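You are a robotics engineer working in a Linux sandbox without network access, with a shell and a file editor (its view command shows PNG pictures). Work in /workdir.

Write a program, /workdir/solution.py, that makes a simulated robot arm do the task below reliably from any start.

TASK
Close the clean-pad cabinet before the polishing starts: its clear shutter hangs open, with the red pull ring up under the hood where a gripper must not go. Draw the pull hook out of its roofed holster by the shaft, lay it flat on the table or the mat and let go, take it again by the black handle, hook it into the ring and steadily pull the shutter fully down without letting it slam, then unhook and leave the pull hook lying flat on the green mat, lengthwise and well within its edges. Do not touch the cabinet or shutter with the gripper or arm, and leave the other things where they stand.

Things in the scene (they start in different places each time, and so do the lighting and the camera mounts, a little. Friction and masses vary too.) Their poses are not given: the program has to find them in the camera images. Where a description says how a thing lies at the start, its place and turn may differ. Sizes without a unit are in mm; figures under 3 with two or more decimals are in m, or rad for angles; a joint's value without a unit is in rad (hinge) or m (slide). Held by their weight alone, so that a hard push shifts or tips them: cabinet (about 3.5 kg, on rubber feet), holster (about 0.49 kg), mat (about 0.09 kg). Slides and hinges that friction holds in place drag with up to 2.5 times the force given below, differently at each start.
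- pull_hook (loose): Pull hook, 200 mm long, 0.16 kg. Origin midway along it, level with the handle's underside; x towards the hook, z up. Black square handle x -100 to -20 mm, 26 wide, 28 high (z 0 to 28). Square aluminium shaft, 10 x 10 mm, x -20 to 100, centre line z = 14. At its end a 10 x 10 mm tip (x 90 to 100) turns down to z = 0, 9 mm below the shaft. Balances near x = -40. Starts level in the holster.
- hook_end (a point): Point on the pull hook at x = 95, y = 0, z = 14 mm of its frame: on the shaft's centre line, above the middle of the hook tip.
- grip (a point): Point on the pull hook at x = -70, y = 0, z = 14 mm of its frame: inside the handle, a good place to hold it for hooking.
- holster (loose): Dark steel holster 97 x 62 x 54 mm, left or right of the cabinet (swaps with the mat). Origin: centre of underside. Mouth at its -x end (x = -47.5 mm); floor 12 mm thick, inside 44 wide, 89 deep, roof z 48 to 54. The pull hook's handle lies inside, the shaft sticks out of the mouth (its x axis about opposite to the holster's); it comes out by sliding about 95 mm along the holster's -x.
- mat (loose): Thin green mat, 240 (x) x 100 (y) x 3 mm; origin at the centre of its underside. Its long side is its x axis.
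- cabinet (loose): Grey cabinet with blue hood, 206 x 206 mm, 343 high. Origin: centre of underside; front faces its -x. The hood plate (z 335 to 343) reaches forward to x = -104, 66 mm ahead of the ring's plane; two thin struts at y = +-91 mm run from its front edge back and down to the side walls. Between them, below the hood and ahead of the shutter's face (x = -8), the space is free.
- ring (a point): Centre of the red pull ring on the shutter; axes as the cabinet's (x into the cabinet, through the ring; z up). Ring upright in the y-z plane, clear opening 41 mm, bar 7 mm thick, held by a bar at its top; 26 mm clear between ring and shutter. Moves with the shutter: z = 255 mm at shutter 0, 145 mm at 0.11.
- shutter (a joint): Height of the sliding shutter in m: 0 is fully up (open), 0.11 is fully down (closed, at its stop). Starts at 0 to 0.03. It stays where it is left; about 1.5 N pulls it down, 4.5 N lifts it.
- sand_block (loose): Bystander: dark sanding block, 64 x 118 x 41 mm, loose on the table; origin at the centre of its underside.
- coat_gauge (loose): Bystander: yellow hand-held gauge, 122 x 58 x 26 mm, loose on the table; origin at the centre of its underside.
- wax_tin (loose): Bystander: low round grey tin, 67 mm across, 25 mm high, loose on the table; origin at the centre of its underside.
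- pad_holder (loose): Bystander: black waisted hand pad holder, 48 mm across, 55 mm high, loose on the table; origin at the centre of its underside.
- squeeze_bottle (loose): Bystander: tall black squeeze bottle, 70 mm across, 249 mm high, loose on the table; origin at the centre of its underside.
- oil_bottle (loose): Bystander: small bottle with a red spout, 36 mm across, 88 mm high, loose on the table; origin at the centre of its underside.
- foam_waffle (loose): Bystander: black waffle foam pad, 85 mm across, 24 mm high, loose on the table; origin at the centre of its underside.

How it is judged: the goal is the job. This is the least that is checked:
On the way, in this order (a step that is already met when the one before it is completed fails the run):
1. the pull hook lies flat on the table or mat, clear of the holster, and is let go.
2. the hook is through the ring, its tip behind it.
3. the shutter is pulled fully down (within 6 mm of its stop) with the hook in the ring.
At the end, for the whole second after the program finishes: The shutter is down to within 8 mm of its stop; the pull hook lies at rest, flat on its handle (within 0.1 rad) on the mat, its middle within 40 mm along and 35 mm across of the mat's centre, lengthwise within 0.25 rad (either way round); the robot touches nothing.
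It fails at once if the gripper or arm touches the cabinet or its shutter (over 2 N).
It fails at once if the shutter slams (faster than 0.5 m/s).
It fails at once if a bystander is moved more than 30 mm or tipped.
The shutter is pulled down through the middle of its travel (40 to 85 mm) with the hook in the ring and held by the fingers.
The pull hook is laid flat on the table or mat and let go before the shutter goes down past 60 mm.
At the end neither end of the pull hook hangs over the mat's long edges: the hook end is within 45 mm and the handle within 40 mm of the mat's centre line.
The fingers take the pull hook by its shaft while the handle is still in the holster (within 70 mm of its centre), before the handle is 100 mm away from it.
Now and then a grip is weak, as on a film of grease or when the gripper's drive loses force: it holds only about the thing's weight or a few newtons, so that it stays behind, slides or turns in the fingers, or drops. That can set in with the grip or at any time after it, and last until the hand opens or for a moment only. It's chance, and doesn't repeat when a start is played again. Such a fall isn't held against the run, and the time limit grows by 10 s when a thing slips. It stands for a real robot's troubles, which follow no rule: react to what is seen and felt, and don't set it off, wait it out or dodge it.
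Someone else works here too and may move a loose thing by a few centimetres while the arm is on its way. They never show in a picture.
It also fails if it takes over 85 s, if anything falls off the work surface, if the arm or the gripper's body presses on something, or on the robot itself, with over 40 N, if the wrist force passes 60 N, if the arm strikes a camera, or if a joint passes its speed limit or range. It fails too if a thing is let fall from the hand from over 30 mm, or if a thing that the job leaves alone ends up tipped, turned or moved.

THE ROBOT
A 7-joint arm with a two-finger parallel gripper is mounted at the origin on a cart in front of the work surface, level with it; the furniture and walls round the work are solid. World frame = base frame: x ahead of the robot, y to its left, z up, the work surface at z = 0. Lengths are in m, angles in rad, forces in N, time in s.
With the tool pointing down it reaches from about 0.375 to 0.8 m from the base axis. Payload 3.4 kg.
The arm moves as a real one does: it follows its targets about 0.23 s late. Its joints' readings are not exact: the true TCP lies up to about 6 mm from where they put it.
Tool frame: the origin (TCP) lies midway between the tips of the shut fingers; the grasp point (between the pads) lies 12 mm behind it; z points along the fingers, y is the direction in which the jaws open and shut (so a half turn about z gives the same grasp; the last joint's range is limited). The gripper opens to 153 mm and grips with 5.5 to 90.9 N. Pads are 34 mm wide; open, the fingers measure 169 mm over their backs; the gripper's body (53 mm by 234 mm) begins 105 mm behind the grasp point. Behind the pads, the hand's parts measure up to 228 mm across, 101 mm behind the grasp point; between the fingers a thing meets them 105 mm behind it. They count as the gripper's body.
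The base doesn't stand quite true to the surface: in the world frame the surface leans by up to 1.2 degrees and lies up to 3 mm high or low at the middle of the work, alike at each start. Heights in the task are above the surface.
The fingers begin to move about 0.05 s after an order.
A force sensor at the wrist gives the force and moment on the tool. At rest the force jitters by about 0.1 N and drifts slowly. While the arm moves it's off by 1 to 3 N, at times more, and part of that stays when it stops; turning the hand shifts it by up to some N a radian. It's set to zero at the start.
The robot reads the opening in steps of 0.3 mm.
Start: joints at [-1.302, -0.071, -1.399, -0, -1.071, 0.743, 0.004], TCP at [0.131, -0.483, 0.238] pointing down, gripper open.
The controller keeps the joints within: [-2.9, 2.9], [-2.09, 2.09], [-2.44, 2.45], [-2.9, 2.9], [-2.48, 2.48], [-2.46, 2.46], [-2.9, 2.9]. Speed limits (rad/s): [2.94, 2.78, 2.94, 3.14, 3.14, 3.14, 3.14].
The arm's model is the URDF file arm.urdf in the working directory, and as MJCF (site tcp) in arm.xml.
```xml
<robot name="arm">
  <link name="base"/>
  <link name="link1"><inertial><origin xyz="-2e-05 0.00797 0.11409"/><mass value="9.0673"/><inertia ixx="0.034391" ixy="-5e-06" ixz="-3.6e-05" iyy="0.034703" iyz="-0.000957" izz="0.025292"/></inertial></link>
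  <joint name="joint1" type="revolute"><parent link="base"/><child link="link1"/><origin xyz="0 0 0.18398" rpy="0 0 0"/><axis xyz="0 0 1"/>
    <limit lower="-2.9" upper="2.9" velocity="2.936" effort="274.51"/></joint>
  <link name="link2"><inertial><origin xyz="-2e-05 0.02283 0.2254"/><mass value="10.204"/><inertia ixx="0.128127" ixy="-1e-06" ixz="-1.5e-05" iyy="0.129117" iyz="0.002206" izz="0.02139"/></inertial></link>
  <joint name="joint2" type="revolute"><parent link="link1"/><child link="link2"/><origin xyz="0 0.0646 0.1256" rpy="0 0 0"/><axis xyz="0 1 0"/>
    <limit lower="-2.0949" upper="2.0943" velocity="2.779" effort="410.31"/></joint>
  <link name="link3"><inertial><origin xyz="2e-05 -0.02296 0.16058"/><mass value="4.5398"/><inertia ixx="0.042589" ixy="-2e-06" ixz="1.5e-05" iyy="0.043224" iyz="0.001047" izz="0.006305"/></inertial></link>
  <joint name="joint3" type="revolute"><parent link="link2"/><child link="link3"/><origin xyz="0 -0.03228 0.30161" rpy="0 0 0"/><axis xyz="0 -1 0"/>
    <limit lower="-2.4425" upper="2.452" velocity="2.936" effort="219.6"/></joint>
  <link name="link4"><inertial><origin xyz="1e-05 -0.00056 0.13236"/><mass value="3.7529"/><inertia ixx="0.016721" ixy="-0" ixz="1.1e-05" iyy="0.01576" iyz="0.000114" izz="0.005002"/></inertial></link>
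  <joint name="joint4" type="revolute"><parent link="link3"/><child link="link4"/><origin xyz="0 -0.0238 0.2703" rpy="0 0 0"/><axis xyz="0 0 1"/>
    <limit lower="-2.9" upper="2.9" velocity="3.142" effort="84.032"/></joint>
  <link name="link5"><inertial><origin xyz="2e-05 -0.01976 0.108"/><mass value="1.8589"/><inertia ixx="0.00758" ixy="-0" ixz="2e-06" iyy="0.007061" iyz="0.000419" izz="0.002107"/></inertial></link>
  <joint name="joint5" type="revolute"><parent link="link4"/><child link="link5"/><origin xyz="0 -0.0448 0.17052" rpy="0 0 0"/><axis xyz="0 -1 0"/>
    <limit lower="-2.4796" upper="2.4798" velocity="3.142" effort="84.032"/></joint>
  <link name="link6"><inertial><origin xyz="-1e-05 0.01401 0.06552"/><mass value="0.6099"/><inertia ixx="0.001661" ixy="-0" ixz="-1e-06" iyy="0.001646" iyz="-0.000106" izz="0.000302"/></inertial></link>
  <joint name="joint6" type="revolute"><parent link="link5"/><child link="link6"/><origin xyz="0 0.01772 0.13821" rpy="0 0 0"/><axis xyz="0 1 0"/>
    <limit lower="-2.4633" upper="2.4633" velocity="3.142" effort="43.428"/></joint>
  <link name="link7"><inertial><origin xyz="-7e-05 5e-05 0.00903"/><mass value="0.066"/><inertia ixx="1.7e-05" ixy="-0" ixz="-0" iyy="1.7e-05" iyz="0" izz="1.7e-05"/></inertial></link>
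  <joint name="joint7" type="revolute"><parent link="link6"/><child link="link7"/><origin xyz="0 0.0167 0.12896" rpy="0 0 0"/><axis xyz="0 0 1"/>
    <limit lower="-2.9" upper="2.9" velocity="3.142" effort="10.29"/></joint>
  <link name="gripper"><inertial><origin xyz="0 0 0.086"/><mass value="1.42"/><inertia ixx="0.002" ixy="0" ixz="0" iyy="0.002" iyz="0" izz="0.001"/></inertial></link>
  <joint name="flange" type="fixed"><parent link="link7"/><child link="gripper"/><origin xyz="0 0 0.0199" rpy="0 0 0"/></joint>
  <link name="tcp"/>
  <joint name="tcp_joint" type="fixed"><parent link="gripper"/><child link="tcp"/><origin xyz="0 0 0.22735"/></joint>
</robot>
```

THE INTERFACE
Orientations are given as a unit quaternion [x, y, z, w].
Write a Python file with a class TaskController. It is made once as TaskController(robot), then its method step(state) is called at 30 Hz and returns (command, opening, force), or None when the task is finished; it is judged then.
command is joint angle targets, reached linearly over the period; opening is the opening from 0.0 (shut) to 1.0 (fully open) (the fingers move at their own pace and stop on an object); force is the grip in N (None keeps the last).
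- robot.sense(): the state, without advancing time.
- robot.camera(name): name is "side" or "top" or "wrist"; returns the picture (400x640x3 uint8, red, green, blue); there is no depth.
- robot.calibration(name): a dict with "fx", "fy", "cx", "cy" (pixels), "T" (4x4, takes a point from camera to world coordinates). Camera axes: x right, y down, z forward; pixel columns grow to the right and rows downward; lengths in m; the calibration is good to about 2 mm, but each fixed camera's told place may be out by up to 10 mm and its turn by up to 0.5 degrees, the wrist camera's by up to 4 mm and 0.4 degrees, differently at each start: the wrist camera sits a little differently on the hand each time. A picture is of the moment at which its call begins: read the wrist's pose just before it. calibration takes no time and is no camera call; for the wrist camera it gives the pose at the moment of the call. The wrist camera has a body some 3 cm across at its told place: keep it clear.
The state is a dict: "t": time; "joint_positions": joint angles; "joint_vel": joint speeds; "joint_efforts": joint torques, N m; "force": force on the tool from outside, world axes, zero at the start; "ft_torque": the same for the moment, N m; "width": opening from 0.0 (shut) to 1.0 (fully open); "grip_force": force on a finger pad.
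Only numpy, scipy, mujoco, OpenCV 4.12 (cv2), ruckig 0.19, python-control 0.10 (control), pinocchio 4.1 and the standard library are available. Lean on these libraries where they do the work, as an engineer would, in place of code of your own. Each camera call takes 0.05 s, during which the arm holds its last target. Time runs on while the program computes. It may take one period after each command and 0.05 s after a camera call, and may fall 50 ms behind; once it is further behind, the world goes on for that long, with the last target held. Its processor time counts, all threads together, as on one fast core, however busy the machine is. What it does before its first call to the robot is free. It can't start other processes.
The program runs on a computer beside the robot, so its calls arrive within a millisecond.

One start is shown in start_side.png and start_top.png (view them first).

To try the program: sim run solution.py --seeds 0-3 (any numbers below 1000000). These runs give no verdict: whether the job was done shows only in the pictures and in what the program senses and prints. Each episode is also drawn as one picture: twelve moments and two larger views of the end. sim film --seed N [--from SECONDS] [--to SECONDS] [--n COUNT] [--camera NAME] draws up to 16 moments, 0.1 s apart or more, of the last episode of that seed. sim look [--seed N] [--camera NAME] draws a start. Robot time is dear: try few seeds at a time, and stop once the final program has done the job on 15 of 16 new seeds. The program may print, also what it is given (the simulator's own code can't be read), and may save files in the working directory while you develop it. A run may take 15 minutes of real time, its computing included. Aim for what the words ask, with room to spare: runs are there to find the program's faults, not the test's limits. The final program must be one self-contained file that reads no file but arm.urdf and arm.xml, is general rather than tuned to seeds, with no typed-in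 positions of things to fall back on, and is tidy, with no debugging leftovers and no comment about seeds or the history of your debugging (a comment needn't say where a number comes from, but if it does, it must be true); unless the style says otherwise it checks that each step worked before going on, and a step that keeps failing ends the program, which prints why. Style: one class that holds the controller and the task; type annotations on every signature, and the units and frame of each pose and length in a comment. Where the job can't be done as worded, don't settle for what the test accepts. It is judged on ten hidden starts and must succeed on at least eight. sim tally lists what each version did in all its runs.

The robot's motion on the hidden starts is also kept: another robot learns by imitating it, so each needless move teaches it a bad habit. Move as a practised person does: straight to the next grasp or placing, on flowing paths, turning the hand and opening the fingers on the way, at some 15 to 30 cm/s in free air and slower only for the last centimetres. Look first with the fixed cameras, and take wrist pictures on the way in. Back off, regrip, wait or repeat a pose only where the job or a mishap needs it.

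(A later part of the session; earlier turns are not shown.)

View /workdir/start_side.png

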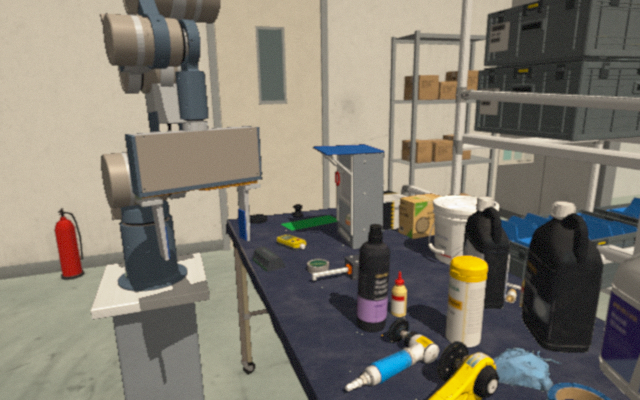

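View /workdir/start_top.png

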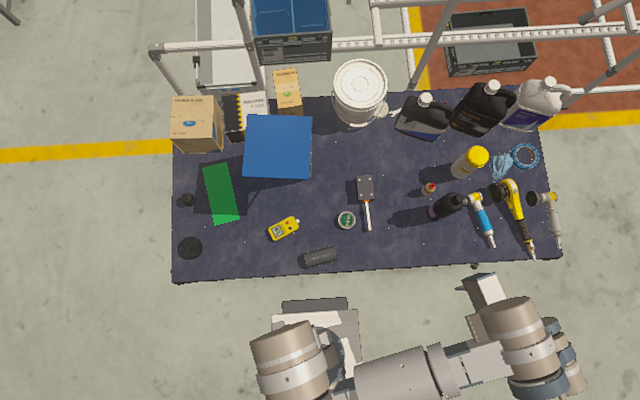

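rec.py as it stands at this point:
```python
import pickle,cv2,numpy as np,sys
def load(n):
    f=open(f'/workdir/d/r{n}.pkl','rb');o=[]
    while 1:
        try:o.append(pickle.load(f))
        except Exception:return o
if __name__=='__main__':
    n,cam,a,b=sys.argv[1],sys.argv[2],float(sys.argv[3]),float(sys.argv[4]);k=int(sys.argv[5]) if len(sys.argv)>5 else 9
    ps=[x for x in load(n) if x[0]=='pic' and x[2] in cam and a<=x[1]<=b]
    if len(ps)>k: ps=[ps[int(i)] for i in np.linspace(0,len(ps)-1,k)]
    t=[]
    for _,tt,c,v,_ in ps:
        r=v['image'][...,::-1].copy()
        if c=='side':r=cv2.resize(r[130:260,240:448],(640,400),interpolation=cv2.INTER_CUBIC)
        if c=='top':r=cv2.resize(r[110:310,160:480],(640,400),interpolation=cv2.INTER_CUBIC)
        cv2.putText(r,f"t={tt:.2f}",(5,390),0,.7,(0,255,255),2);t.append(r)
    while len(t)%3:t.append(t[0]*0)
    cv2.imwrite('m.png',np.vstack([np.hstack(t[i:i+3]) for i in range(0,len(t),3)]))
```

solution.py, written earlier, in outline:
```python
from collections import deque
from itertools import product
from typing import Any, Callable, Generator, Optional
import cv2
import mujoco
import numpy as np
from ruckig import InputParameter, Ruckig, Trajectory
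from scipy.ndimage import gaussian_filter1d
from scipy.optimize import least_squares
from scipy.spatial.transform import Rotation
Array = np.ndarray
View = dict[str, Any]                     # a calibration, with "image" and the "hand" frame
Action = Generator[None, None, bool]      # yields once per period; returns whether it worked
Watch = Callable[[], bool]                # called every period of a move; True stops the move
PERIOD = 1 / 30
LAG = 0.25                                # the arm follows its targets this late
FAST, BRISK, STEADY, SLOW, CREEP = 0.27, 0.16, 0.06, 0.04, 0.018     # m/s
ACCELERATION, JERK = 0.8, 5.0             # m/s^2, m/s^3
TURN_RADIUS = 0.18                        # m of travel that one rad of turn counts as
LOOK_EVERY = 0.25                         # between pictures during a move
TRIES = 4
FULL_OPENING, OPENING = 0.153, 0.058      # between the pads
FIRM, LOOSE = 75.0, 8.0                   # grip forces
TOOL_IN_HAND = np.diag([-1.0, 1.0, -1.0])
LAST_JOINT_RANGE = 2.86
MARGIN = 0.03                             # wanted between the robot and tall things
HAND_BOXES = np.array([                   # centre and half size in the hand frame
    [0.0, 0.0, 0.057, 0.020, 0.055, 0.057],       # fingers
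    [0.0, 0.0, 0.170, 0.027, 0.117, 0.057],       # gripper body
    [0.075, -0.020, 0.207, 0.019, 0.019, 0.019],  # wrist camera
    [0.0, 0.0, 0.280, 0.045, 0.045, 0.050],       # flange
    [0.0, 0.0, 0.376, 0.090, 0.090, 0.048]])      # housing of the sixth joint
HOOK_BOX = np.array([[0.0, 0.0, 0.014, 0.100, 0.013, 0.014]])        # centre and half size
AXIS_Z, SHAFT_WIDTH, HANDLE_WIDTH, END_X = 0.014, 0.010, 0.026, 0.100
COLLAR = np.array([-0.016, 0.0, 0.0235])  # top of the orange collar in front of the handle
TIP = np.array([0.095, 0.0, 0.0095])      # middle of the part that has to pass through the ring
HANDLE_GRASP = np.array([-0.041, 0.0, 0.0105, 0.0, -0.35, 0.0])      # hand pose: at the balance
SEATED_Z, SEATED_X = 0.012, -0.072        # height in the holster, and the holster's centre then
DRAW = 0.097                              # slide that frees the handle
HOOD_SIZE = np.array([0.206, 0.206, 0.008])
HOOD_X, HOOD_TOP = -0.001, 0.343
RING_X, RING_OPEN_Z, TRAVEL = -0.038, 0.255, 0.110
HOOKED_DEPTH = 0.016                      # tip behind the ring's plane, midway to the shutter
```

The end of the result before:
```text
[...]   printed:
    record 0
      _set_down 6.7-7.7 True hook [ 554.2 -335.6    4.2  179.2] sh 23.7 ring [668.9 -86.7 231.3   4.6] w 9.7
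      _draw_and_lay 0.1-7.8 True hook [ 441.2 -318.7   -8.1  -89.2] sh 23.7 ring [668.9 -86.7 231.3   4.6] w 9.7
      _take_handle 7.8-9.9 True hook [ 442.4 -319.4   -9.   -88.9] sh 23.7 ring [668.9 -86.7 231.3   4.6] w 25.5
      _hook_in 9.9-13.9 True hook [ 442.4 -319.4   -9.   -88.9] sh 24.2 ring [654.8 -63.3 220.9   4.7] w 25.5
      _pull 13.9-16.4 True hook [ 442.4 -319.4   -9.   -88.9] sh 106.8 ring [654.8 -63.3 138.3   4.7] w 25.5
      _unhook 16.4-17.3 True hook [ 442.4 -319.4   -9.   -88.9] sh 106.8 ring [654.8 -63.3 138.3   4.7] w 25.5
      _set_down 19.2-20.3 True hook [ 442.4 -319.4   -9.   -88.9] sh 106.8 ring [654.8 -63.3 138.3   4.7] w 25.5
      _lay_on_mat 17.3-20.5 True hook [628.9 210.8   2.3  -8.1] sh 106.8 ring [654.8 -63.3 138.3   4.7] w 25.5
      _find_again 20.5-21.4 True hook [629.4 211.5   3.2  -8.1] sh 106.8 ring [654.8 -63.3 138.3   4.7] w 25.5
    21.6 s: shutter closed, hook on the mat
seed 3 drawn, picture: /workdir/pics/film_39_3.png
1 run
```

View /workdir/pics/film_39_3.png

```bash
cd /workdir; python3 rec.py 0 side,top 11 17 12; cat > tr.py <<'E'
import sys,numpy as np
from rec import load
import solution as S
np.set_printoptions(precision=2,suppress=True,linewidth=200)
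a,b=float(sys.argv[2]),float(sys.argv[3]);k=int(sys.argv[4]);i=0
for x in load(sys.argv[1]):
    if a<=x[1]<=b:
        if x[0]=='ev':print(x)
        if x[0]=='st':
            i+=1
            if i%k==0:s=x[2];p=S.hand_pose(x[4]);print(f'{x[1]:.2f}',(p[:3]*1e3).round(1),p[3:],'F',s['force'].round(1),'T',s['ft_torque'],f"w {s['width']*153:.1f} g {s['grip_force']:.0f}")
E
python3 tr.py 0 3.5 22 3
```

View /workdir/m.png

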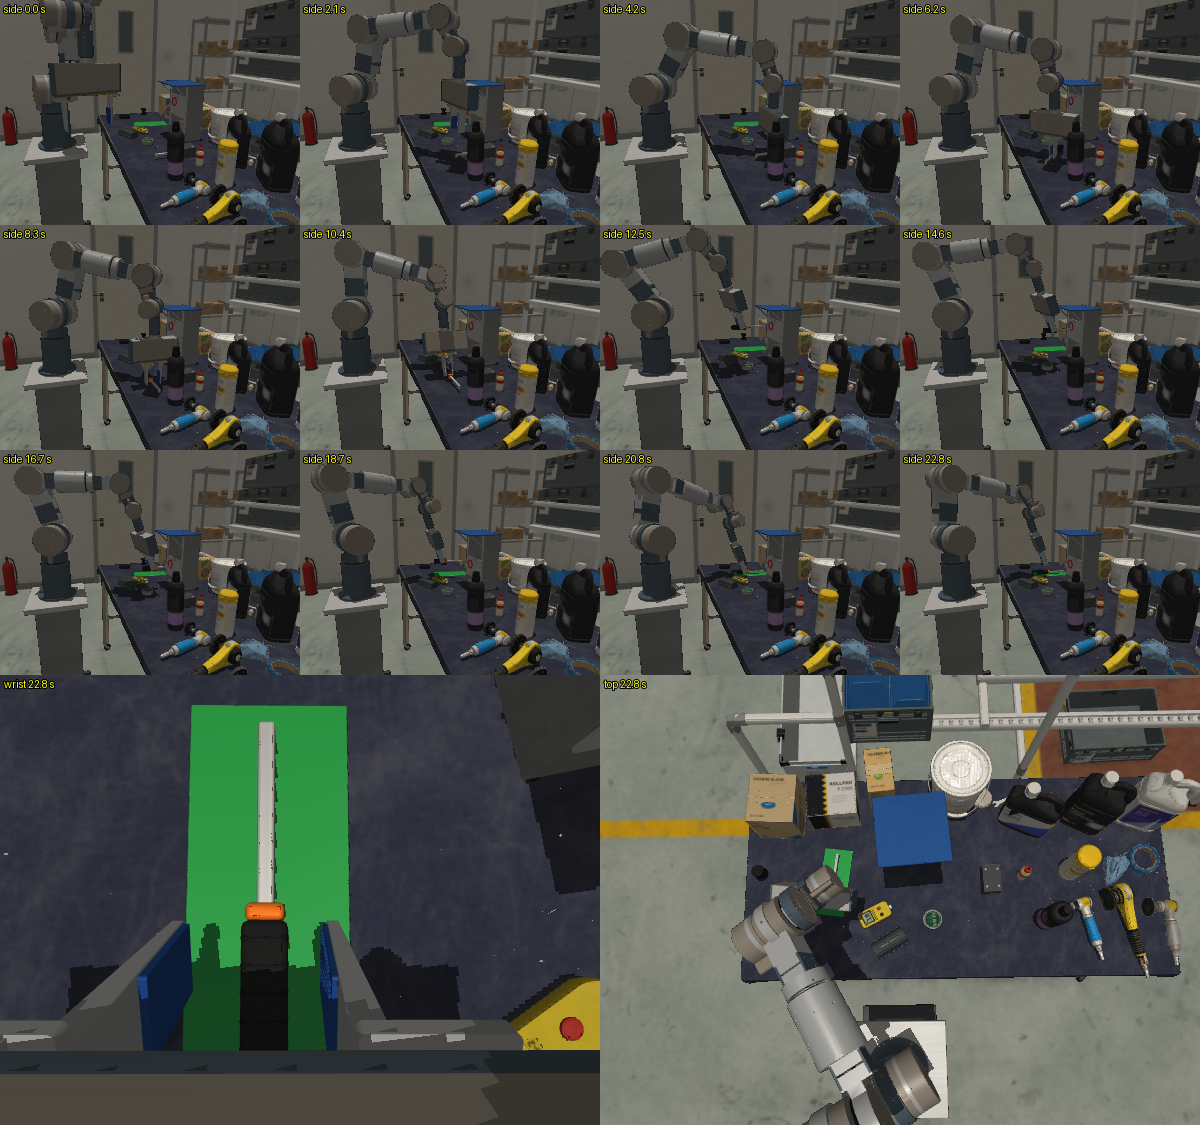

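```text
3.58 [ 537.9 -335.3    7.5] [-3.16 -0.   -0.  ] F [-0.6 -2.6 -0.4] T [-0.02  0.01 -0.04] w 58.1 g 0
3.68 [ 538.4 -335.6    7.3] [-3.16  0.    0.  ] F [-0.2 -2.8 -0. ] T [-0.04  0.01 -0.02] w 47.5 g 0
3.78 [ 538.7 -335.7    7.2] [-3.16  0.    0.  ] F [-0.4 -2.8  0. ] T [-0.03 -0.   -0.02] w 26.7 g 0
3.88 [ 538.6 -335.7    7. ] [-3.16  0.    0.  ] F [-0.7 -3.1  2.2] T [-0.13  0.03 -0.04] w 9.7 g 75
3.98 [ 538.6 -335.7    6.9] [-3.16  0.    0.  ] F [-1.1 -3.1  3.7] T [-0.07  0.01 -0.06] w 9.7 g 75
4.13 [ 538.6 -335.7    6.9] [-3.16  0.    0.  ] F [-1.  -3.1  3.8] T [-0.11  0.   -0.04] w 9.7 g 75
4.23 [ 538.3 -335.5    7.1] [-3.16  0.    0.  ] F [ 0.3 -3.  -1.5] T [-0.08 -0.02 -0.02] w 9.7 g 75
4.33 [ 535.7 -334.7    7.7] [-3.15 -0.   -0.  ] F [ 0.3 -3.2 -2.3] T [-0.02  0.01 -0.03] w 9.7 g 75
4.48 [ 525.3 -334.4    8.4] [-3.15 -0.   -0.  ] F [ 0.1 -2.3 -1.7] T [-0.02  0.05 -0.02] w 9.7 g 75
4.58 [ 515.5 -334.6    8.8] [-3.15 -0.   -0.  ] F [ 0.1 -2.6 -1.4] T [-0.04  0.08 -0.02] w 9.7 g 75
4.73 [ 498.7 -334.2    8.9] [-3.16 -0.   -0.  ] F [-0.4 -2.4 -2.1] T [-0.03  0.14 -0.01] w 9.7 g 75
4.83 [ 488.5 -334.2    9. ] [-3.16 -0.   -0.  ] F [-0.2 -2.1 -2.5] T [-0.02  0.07 -0.04] w 9.7 g 75
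4.98 [ 471.4 -333.9    9. ] [-3.16 -0.   -0.  ] F [-0.8 -2.7 -2. ] T [-0.04  0.12 -0.03] w 9.7 g 75
5.08 [ 461.1 -333.7    8.9] [-3.15 -0.   -0.  ] F [ 0.1 -3.2 -1.7] T [-0.04  0.09 -0.03] w 9.7 g 75
5.18 [ 451.4 -333.6    9. ] [-3.14 -0.   -0.  ] F [-1.  -3.1 -1.8] T [-0.04  0.17 -0.03] w 9.7 g 75
5.33 [ 442.9 -333.4    8.9] [-3.09 -0.   -0.  ] F [-0.4 -2.5 -1.7] T [-0.04  0.15 -0.03] w 9.7 g 75
5.43 [ 441.3 -333.6    8.9] [-3.02 -0.   -0.  ] F [-0.1 -2.5 -1.4] T [-0.05  0.12 -0.04] w 9.7 g 75
5.58 [ 440.7 -333.7    8.8] [-2.9 -0.  -0. ] F [ 0.2 -2.5 -1.8] T [-0.05  0.09 -0.04] w 9.7 g 75
5.68 [ 440.6 -333.7    8.6] [-2.82 -0.   -0.  ] F [-0.1 -2.2 -1.4] T [-0.05  0.08 -0.01] w 9.7 g 75
5.83 [ 440.5 -333.7    8.4] [-2.68 -0.   -0.  ] F [ 0.3 -2.2 -2. ] T [-0.07  0.08 -0.01] w 9.7 g 75
5.93 [ 440.5 -333.8    8.4] [-2.6 -0.  -0. ] F [ 0.4 -1.4 -1.6] T [-0.07  0.06 -0.02] w 9.7 g 75
6.03 [ 440.6 -333.9    8.4] [-2.51 -0.   -0.  ] F [ 0.2 -2.  -1.7] T [-0.07  0.05 -0.01] w 9.7 g 75
6.18 [ 440.7 -334.     8.4] [-2.38  0.   -0.  ] F [ 0.8 -2.2 -1.7] T [-0.09  0.07 -0.01] w 9.7 g 75
6.28 [ 440.7 -334.     8.4] [-2.28  0.    0.  ] F [ 0.5 -1.1 -1.8] T [-0.09  0.04 -0.  ] w 9.7 g 75
6.43 [ 440.7 -334.1    8.3] [-2.15 -0.    0.  ] F [ 0.8 -1.4 -2.2] T [-0.09  0.02 -0.03] w 9.7 g 75
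6.53 [ 440.7 -334.1    8.2] [-2.06 -0.    0.  ] F [ 0.  -1.1 -1.8] T [-0.08  0.03 -0.02] w 9.7 g 75
('ev', 6.6833, '_set_down')
6.68 [ 440.6 -334.     7.9] [-1.93  0.   -0.  ] F [ 0.3 -0.4 -1.8] T [-0.1   0.03 -0.01] w 9.7 g 75
6.78 [ 440.6 -334.     7.7] [-1.84  0.   -0.  ] F [ 1.  -0.6 -2.1] T [-0.11  0.02 -0.  ] w 9.7 g 75
6.88 [ 440.6 -334.     7.5] [-1.75  0.   -0.  ] F [ 0.4 -0.7 -2.3] T [-0.12  0.01 -0.01] w 9.7 g 75
6.98 [ 440.5 -333.9    7.3] [-1.67  0.   -0.  ] F [ 0.5 -0.2 -1.9] T [-0.1  -0.01  0.  ] w 9.7 g 75
7.08 [ 440.6 -334.     7. ] [-1.61  0.   -0.  ] F [ 0.6 -0.4 -1.7] T [-0.09  0.   -0.01] w 9.7 g 75
7.18 [ 440.9 -334.2    6.1] [-1.58 -0.    0.  ] F [ 0.3 -0.4 -1.7] T [-0.09 -0.01  0.  ] w 9.7 g 75
7.28 [ 441.2 -334.4    4.2] [-1.57 -0.    0.  ] F [ 0.4 -0.6 -1.7] T [-0.1  -0.02  0.01] w 9.7 g 75
7.38 [ 441.3 -334.4    1.8] [-1.56  0.    0.  ] F [ 0.2 -0.4 -1.8] T [-0.08 -0.01 -0.01] w 9.7 g 75
7.48 [ 441.4 -334.3   -0.7] [-1.56  0.   -0.  ] F [ 0.3 -0.3 -1.8] T [-0.11 -0.   -0.01] w 9.7 g 75
7.58 [ 441.4 -334.2   -3.2] [-1.56  0.   -0.  ] F [ 0.3 -0.5 -1.9] T [-0.1  -0.02 -0.02] w 9.7 g 75
('ev', 7.6833, '_release')
7.68 [ 441.4 -334.3   -5.4] [-1.56  0.   -0.  ] F [-1.4 -2.8  7. ] T [-0.    0.32  0.07] w 9.7 g 75
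7.78 [ 442.  -334.6   -5.9] [-1.56  0.    0.  ] F [ 1.1 -1.8  1.3] T [-0.11 -0.13 -0.  ] w 14.4 g 0
('ev', 7.85, '_take_handle')
7.88 [ 442.1 -334.6   -6.1] [-1.56  0.    0.  ] F [ 0.3 -0.5  9. ] T [ 0.1  -0.04 -0.  ] w 33.7 g 4
8.03 [ 441.7 -334.3   -6. ] [-1.56  0.    0.  ] F [-0.5 -1.   0.7] T [-0.11  0.13  0.  ] w 56.3 g 0
8.13 [ 440.9 -333.7   -5. ] [-1.56  0.   -0.  ] F [ 0.1 -0.8 -0.5] T [-0.04 -0.02 -0.01] w 57.8 g 0
8.28 [ 440.3 -333.3    2.7] [-1.55  0.   -0.  ] F [ 0.1 -0.2 -0.4] T [-0.01 -0.01 -0.02] w 58.1 g 0
8.38 [ 440.9 -333.7   13.3] [-1.55  0.   -0.  ] F [-0.3 -0.9  0.1] T [-0.01  0.03 -0.  ] w 58.1 g 0
8.53 [ 443.8 -334.9   32.8] [-1.56 -0.02  0.  ] F [ 0.9 -2.   0.6] T [-0.12 -0.05 -0.  ] w 58.1 g 0
8.63 [ 444.2 -330.9   40.4] [-1.56 -0.06  0.01] F [ 0.5 -2.3  0.6] T [-0.11 -0.03 -0.02] w 58.1 g 0
8.73 [ 442.4 -319.7   43. ] [-1.57 -0.13 -0.  ] F [ 0.5 -1.3 -0.4] T [ 0.06 -0.02  0.  ] w 58.1 g 0
8.88 [ 439.2 -294.9   42.5] [-1.55 -0.23 -0.01] F [ 0.1  0.  -0.7] T [ 0.44  0.01 -0.01] w 58.1 g 0
8.98 [ 439.7 -284.5   41.8] [-1.55 -0.29 -0.01] F [ 1.2  0.1 -0.3] T [ 0.48 -0.02 -0.01] w 58.1 g 0
9.13 [ 441.4 -277.8   37.1] [-1.55 -0.33 -0.  ] F [ 0.2  0.3 -1. ] T [0.52 0.   0.  ] w 58.1 g 0
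9.23 [ 442.7 -278.4   32.4] [-1.55 -0.34  0.  ] F [ 0.4 -0.  -0.1] T [ 0.48 -0.01  0.01] w 58.1 g 0
9.33 [ 442.8 -279.8   24.2] [-1.55 -0.35  0.  ] F [ 0.  -1.2 -0. ] T [ 0.47 -0.01  0.01] w 58.1 g 0
9.43 [ 441.7 -279.9   13.9] [-1.55 -0.35  0.  ] F [-0.2 -0.5 -0.6] T [ 0.47 -0.01 -0.01] w 58.1 g 0
9.53 [ 440.3 -279.2    6. ] [-1.55 -0.35 -0.  ] F [-0.1 -0.5 -0.7] T [0.48 0.02 0.  ] w 58.1 g 0
9.63 [ 440.4 -278.9    2.9] [-1.55 -0.35 -0.  ] F [-0.1 -0.3 -0.7] T [0.49 0.01 0.01] w 58.1 g 0
9.73 [ 441.5 -278.8    2.6] [-1.55 -0.35 -0.  ] F [ 0.3 -0.6 -0.3] T [ 0.46 -0.01  0.  ] w 53.1 g 0
9.83 [ 442.2 -278.8    2.7] [-1.55 -0.35  0.  ] F [ 0.2 -0.6 -0.4] T [ 0.47  0.   -0.01] w 34.0 g 0
('ev', 9.9, '_hook_in')
9.93 [ 442.2 -278.8    2.6] [-1.55 -0.35  0.  ] F [-0.7  0.4  4.3] T [ 0.36  0.11 -0.08] w 25.5 g 75
10.08 [ 442.2 -278.7    2.6] [-1.55 -0.35  0.  ] F [-1.   0.7  6.6] T [ 0.22  0.19 -0.11] w 25.5 g 75
10.18 [ 441.8 -278.7    3.1] [-1.55 -0.35  0.  ] F [ 0.6 -0.5 -2.7] T [ 0.62 -0.04  0.01] w 25.5 g 75
10.33 [ 439.9 -277.8   11.5] [-1.55 -0.35 -0.  ] F [-0.  -0.8 -3.1] T [ 0.67 -0.    0.  ] w 25.5 g 75
10.43 [ 440.  -277.6   25.4] [-1.55 -0.35 -0.01] F [-1.1 -0.7 -3.8] T [ 0.64  0.03 -0.03] w 25.5 g 75
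10.58 [ 442.6 -278.    55.9] [-1.54 -0.35  0.  ] F [ 0.6 -0.3 -1.9] T [0.59 0.   0.  ] w 25.5 g 75
10.68 [ 443.8 -276.7   74.2] [-1.52 -0.35  0.  ] F [-0.2 -1.3 -2.8] T [ 0.52  0.02 -0.01] w 25.5 g 75
10.78 [ 444.1 -270.8   91. ] [-1.46 -0.35  0.  ] F [-0.1 -0.4 -2.4] T [0.52 0.01 0.01] w 25.5 g 75
10.93 [ 442.6 -255.   111.3] [-1.32 -0.35  0.  ] F [ 0.2 -1.1 -1.7] T [0.54 0.12 0.01] w 25.5 g 75
11.03 [ 441.  -240.3  123.6] [-1.18 -0.35 -0.  ] F [-0.6  0.  -2.3] T [0.55 0.21 0.  ] w 25.5 g 75
11.18 [ 439.4 -216.5  143.5] [-0.97 -0.35  0.  ] F [-0.   1.7 -2.3] T [0.53 0.35 0.  ] w 25.5 g 75
11.28 [ 438.4 -201.1  155.7] [-0.82 -0.35  0.  ] F [-1.2  0.2 -2.9] T [ 0.45  0.45 -0.  ] w 25.5 g 75
11.43 [ 437.1 -176.6  175.7] [-0.6  -0.34  0.  ] F [-1.5  1.3 -1.3] T [0.41 0.55 0.05] w 25.5 g 75
11.53 [ 436.1 -162.3  187.9] [-0.45 -0.35  0.  ] F [-2.1  0.6 -1.9] T [ 0.23  0.57 -0.03] w 25.5 g 75
11.63 [ 434.8 -145.6  199.9] [-0.3  -0.34  0.  ] F [-1.5 -0.  -2.2] T [0.23 0.64 0.03] w 25.5 g 75
11.73 [ 434.5 -131.6  212.5] [-0.17 -0.35  0.  ] F [-1.6  1.2 -2.4] T [0.14 0.61 0.02] w 25.5 g 75
11.83 [ 434.7 -120.9  222.9] [-0.06 -0.35  0.  ] F [-2.1  0.6 -2.2] T [0.09 0.64 0.04] w 25.5 g 75
12.03 [ 438.3 -109.5  233.3] [ 0.05 -0.35 -0.  ] F [-2.4  0.2 -2. ] T [-0.01  0.68  0.02] w 25.5 g 75
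12.13 [ 442.3 -107.2  233.8] [ 0.06 -0.35 -0.  ] F [-2.4  0.1 -1.7] T [-0.05  0.72  0.01] w 25.5 g 75
12.33 [455.1 -99.8 231.4] [ 0.08 -0.35  0.  ] F [-1.5 -0.  -1.9] T [-0.03  0.58  0.01] w 25.5 g 75
12.43 [458.3 -95.3 229.5] [ 0.08 -0.35  0.  ] F [-2.3 -0.6 -2.1] T [-0.13  0.63 -0.03] w 25.5 g 75
12.53 [462.  -87.7 227. ] [ 0.08 -0.35 -0.  ] F [-2.4 -0.1 -1.8] T [-0.02  0.67  0.02] w 25.5 g 75
12.73 [470.7 -78.6 222.8] [ 0.08 -0.35  0.  ] F [-2.7  0.7 -2.5] T [-0.03  0.74  0.03] w 25.5 g 75
12.83 [478.1 -78.2 223. ] [ 0.08 -0.35  0.  ] F [-2.6 -0.2 -2.3] T [-0.06  0.65  0.01] w 25.5 g 75
12.93 [486.6 -77.7 223.5] [ 0.08 -0.35 -0.  ] F [-1.5  0.7 -2.3] T [-0.07  0.61  0.01] w 25.5 g 75
13.03 [493.6 -77.  223.4] [ 0.08 -0.35  0.  ] F [-1.7  0.1 -1.8] T [-0.06  0.6   0.02] w 25.5 g 75
13.13 [498.8 -76.4 223. ] [ 0.08 -0.35  0.  ] F [-2.1  0.1 -1.8] T [-0.06  0.62  0.02] w 25.5 g 75
13.23 [503.2 -75.9 222.8] [ 0.08 -0.35  0.  ] F [-2.5 -0.2 -2.3] T [-0.04  0.65  0.01] w 25.5 g 75
13.33 [507.4 -75.5 223. ] [ 0.08 -0.35  0.  ] F [-2.6 -0.1 -1.7] T [-0.05  0.64  0.03] w 25.5 g 75
13.43 [511.6 -75.1 223.1] [ 0.08 -0.35 -0.  ] F [-2.  -0.1 -2. ] T [-0.06  0.65  0.01] w 25.5 g 75
13.53 [515.7 -74.8 223.2] [ 0.08 -0.35 -0.  ] F [-2.5 -0.1 -2.7] T [-0.05  0.65 -0.01] w 25.5 g 75
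13.63 [519.7 -74.4 223.1] [ 0.08 -0.35 -0.  ] F [-2.2  0.  -2.3] T [-0.03  0.66  0.02] w 25.5 g 75
13.73 [523.7 -74.  223.1] [ 0.08 -0.35  0.  ] F [-2.3 -0.2 -2.2] T [-0.05  0.64 -0.01] w 25.5 g 75
13.83 [527.7 -73.7 223. ] [ 0.08 -0.35  0.  ] F [-1.9  0.  -1.9] T [-0.05  0.64  0.01] w 25.5 g 75
('ev', 13.9333, '_pull')
13.93 [531.4 -73.4 223. ] [ 0.08 -0.35  0.  ] F [-2.3  0.1 -2. ] T [-0.04  0.61  0.01] w 25.5 g 75
14.08 [534.5 -73.1 223. ] [ 0.08 -0.35  0.  ] F [-2.4  0.3 -2.1] T [-0.03  0.63  0.  ] w 25.5 g 75
14.18 [535.3 -73.2 222.6] [ 0.08 -0.35 -0.  ] F [-2.4  0.2 -1.8] T [-0.05  0.63 -0.  ] w 25.5 g 75
14.33 [536.1 -73.3 218.4] [ 0.08 -0.35 -0.  ] F [-1.9  0.2 -1.6] T [-0.07  0.6   0.02] w 25.5 g 75
14.43 [535.6 -73.3 212.8] [ 0.08 -0.35 -0.  ] F [-1.9  0.5 -1.8] T [-0.06  0.64  0.01] w 25.5 g 75
14.53 [535.5 -73.3 206.5] [ 0.08 -0.35 -0.  ] F [-3.6  0.2  1.2] T [-0.    0.12 -0.03] w 25.5 g 75
14.68 [536.7 -73.7 199. ] [ 0.08 -0.35 -0.  ] F [-3.5  0.   4.4] T [ 0.07 -0.37  0.02] w 25.5 g 75
14.78 [536.8 -73.6 193.3] [ 0.08 -0.35 -0.  ] F [-3.4 -0.4  4.4] T [-0.01 -0.39 -0.03] w 25.5 g 75
14.93 [536.6 -73.3 183.4] [ 0.08 -0.35 -0.  ] F [-1.3 -0.8  4.3] T [-0.08 -0.9  -0.17] w 25.5 g 75
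15.03 [536.6 -73.2 177.7] [ 0.08 -0.35 -0.  ] F [-1.4 -0.9  4. ] T [-0.1  -0.87 -0.16] w 25.5 g 75
15.18 [536.5 -73.1 168.3] [ 0.08 -0.35 -0.  ] F [-0.4 -0.2  4.6] T [-0.06 -0.98 -0.16] w 25.5 g 75
15.28 [536.1 -72.9 162.3] [ 0.08 -0.35 -0.  ] F [-1.4 -0.7  4.3] T [-0.06 -0.89 -0.15] w 25.5 g 75
15.38 [536.1 -72.8 156.2] [ 0.08 -0.35 -0.  ] F [-0.4 -0.1  4.4] T [-0.04 -0.96 -0.13] w 25.5 g 75
15.53 [535.6 -72.7 147. ] [ 0.08 -0.35  0.  ] F [-0.7 -0.4  4.3] T [ 0.04 -0.92 -0.06] w 25.5 g 75
15.63 [535.6 -72.8 141.1] [ 0.08 -0.35  0.  ] F [-0.8  0.5  4.8] T [ 0.17 -0.84  0.08] w 25.5 g 75
15.73 [535.6 -72.8 134.8] [ 0.08 -0.35  0.  ] F [-0.6  0.4  4.3] T [ 0.19 -0.9   0.08] w 25.5 g 75
15.83 [535.3 -72.9 129. ] [ 0.08 -0.35  0.  ] F [-0.9  0.2  3.5] T [ 0.1  -0.94  0.01] w 25.5 g 75
15.93 [534.9 -72.9 125.5] [ 0.08 -0.35  0.  ] F [-1.1  0.1  3.7] T [ 0.12 -0.82  0.02] w 25.5 g 75
16.03 [535.  -72.9 124.2] [ 0.08 -0.35  0.  ] F [-2.6  0.2  3.7] T [ 0.13 -0.53  0.07] w 25.5 g 75
16.13 [535.1 -73.  123.3] [ 0.08 -0.35  0.  ] F [-3.2  0.4  3.9] T [ 0.15 -0.32  0.11] w 25.5 g 75
16.23 [535.  -72.9 122.7] [ 0.08 -0.35  0.  ] F [-1.8  0.2  4. ] T [ 0.11 -0.59  0.05] w 25.5 g 75
16.33 [535.  -72.9 122.7] [ 0.08 -0.35  0.  ] F [-1.9  0.3  3.9] T [ 0.12 -0.62  0.06] w 25.5 g 75
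('ev', 16.4167, '_unhook')
16.48 [535.  -72.9 122.9] [ 0.08 -0.35  0.  ] F [-1.   0.1  3.3] T [ 0.08 -0.68  0.  ] w 25.5 g 75
16.58 [534.8 -72.8 123.1] [ 0.08 -0.35  0.  ] F [-1.3 -0.1  2.5] T [-0.02 -0.52 -0.07] w 25.5 g 75
16.68 [534.1 -72.6 123.8] [ 0.08 -0.35  0.  ] F [-1.4 -0.4 -0. ] T [-0.09  0.01 -0.09] w 25.5 g 75
16.78 [533.  -72.3 126.5] [ 0.08 -0.34  0.  ] F [-2.3  0.3 -2.9] T [-0.05  0.7   0.01] w 25.5 g 75
16.88 [533.8 -72.6 132.2] [ 0.08 -0.35  0.  ] F [-2.3  0.5 -2.6] T [-0.05  0.62  0.02] w 25.5 g 75
16.98 [535.1 -73.  137.7] [ 0.08 -0.35  0.  ] F [-2.  -0.  -1.6] T [-0.08  0.6  -0.01] w 25.5 g 75
17.08 [534.4 -73.1 140.2] [ 0.08 -0.35 -0.  ] F [-1.3  0.6 -1.5] T [-0.04  0.56  0.01] w 25.5 g 75
17.18 [530.  -73.7 140.6] [ 0.08 -0.35 -0.  ] F [-1.1  0.5 -2.3] T [-0.06  0.58 -0.  ] w 25.5 g 75
17.28 [521.9 -74.2 140.1] [ 0.08 -0.35 -0.  ] F [-1.6 -0.1 -3. ] T [-0.07  0.62  0.01] w 25.5 g 75
('ev', 17.3167, '_lay_on_mat')
17.43 [507.6 -75.2 139.9] [ 0.08 -0.35  0.  ] F [-2.7 -0.1 -2.5] T [-0.06  0.67  0.02] w 25.5 g 75
17.53 [499.1 -75.8 140.1] [ 0.08 -0.35  0.  ] F [-2.3 -0.5 -2.4] T [-0.07  0.64  0.  ] w 25.5 g 75
17.63 [491.3 -74.3 140. ] [ 0.08 -0.35  0.  ] F [-2.5 -0.7 -1.9] T [-0.13  0.68 -0.01] w 25.5 g 75
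17.78 [485.1 -63.8 138.6] [ 0.06 -0.35  0.  ] F [-1.9 -0.8 -1.9] T [-0.2   0.63 -0.03] w 25.5 g 75
17.88 [483.2 -48.3 136.6] [ 0.05 -0.35  0.  ] F [-2.7 -0.9 -2.4] T [-0.15  0.65 -0.03] w 25.5 g 75
18.03 [481.5 -16.4 132.3] [ 0.04 -0.35  0.  ] F [-2.4 -0.  -1.6] T [0.01 0.68 0.05] w 25.5 g 75
18.13 [482.8   4.  129.8] [ 0.02 -0.35  0.  ] F [-2.4 -1.1 -1.3] T [-0.07  0.67 -0.  ] w 25.5 g 75
18.28 [491.2  38.  125.6] [-0.01 -0.35  0.  ] F [-1.4  1.1 -2.1] T [0.05 0.65 0.02] w 25.5 g 75
18.38 [500.3  59.7 123.4] [-0.03 -0.35  0.  ] F [-3.  -0.2 -1.5] T [-0.03  0.7  -0.  ] w 25.5 g 75
18.48 [512.8  82.9 121.1] [-0.04 -0.35 -0.  ] F [-2.   0.8 -1.4] T [0.03 0.65 0.02] w 25.5 g 75
18.63 [532.  117.8 117.4] [-0.07 -0.35 -0.  ] F [-2.2  0.  -1.6] T [0.02 0.64 0.  ] w 25.5 g 75
18.73 [544.8 140.4 114.6] [-0.09 -0.35 -0.  ] F [-1.5  0.4 -3. ] T [ 0.03  0.64 -0.  ] w 25.5 g 75
18.88 [564.4 175.1 111. ] [-0.11 -0.35 -0.  ] F [-1.3  1.7 -2.5] T [0.18 0.56 0.05] w 25.5 g 75
18.98 [574.5 192.8 108.1] [-0.12 -0.35 -0.  ] F [-1.9  1.3 -1. ] T [0.14 0.59 0.02] w 25.5 g 75
19.13 [585.3 210.5  97.8] [-0.13 -0.35  0.  ] F [-0.7  1.5 -2.3] T [0.21 0.5  0.06] w 25.5 g 75
('ev', 19.2, '_set_down')
19.23 [588.  215.   86.5] [-0.14 -0.35  0.  ] F [-1.8  0.2 -1.6] T [0.15 0.62 0.02] w 25.5 g 75
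19.33 [589.  215.9  71.7] [-0.14 -0.35  0.  ] F [-1.7  0.2 -2. ] T [0.11 0.58 0.02] w 25.5 g 75
19.43 [588.  215.3  55.4] [-0.14 -0.35 -0.  ] F [-2.1  0.1 -2.3] T [ 0.09  0.63 -0.01] w 25.5 g 75
19.53 [587.2 215.   41.9] [-0.14 -0.35 -0.  ] F [-1.2  0.1 -2.9] T [0.09 0.68 0.01] w 25.5 g 75
19.63 [587.5 215.3  33.5] [-0.14 -0.35 -0.  ] F [-1.6  0.3 -2.6] T [0.09 0.66 0.01] w 25.5 g 75
19.73 [588.4 216.1  29.4] [-0.14 -0.35 -0.  ] F [-1.7  0.2 -2. ] T [0.09 0.63 0.01] w 25.5 g 75
19.83 [589.2 216.7  26.9] [-0.14 -0.35  0.  ] F [-1.3  0.  -2. ] T [0.1  0.62 0.01] w 25.5 g 75
19.93 [589.3 216.8  24.2] [-0.14 -0.35  0.  ] F [-2.2  0.3 -1.7] T [0.09 0.63 0.01] w 25.5 g 75
20.03 [589.  216.7  21.3] [-0.14 -0.35  0.  ] F [-2.1  0.4 -1.9] T [0.09 0.63 0.02] w 25.5 g 75
20.13 [588.8 216.6  18.5] [-0.14 -0.35  0.  ] F [-1.8  0.2 -2.2] T [0.1  0.63 0.  ] w 25.5 g 75
20.23 [588.7 216.6  15.9] [-0.14 -0.35  0.  ] F [-2.   0.4 -2. ] T [0.08 0.62 0.03] w 25.5 g 75
('ev', 20.3333, '_release')
20.33 [588.7 216.6  13.9] [-0.14 -0.35  0.  ] F [-2.8  0.3  0.8] T [-0.02  0.1  -0.02] w 25.5 g 75
20.43 [588.9 216.5  13.2] [-0.14 -0.35  0.  ] F [-1.8  0.3 -0.5] T [0.08 0.49 0.01] w 30.5 g 0
('ev', 20.5, '_find_again')
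20.53 [588.9 216.5  13.2] [-0.14 -0.35  0.  ] F [-1.9  0.5 -0.5] T [0.08 0.49 0.02] w 49.5 g 0
20.63 [588.9 216.5  13.3] [-0.14 -0.35  0.  ] F [-1.8  0.4 -0.6] T [0.08 0.48 0.02] w 56.9 g 0
20.73 [588.6 216.2  13.8] [-0.14 -0.35 -0.  ] F [-2.1  0.3 -0.8] T [0.06 0.49 0.01] w 57.8 g 0
20.83 [587.6 215.9  16.5] [-0.14 -0.35 -0.  ] F [-1.6  0.  -1.2] T [ 0.07  0.53 -0.01] w 58.1 g 0
20.93 [587.2 216.1  24.4] [-0.14 -0.35 -0.  ] F [-1.4  0.3 -0.8] T [0.07 0.55 0.01] w 58.1 g 0
21.03 [588.1 216.8  37.9] [-0.14 -0.35 -0.  ] F [-2.   0.6 -1. ] T [0.07 0.49 0.  ] w 58.1 g 0
21.13 [589.4 217.3  53.7] [-0.14 -0.35  0.  ] F [-1.   0.7  0. ] T [0.06 0.49 0.02] w 58.1 g 0
21.23 [590.3 217.6  67.3] [-0.14 -0.35  0.  ] F [-1.5  0.9  0.2] T [0.06 0.46 0.02] w 58.1 g 0
21.33 [590.4 217.5  75.5] [-0.14 -0.35  0.  ] F [-1.8  0.6 -0.2] T [ 0.08  0.44 -0.01] w 58.1 g 0
21.48 [588.9 216.7  78.2] [-0.14 -0.35  0.  ] F [-1.5  0.5 -0.5] T [0.07 0.5  0.01] w 58.1 g 0
```

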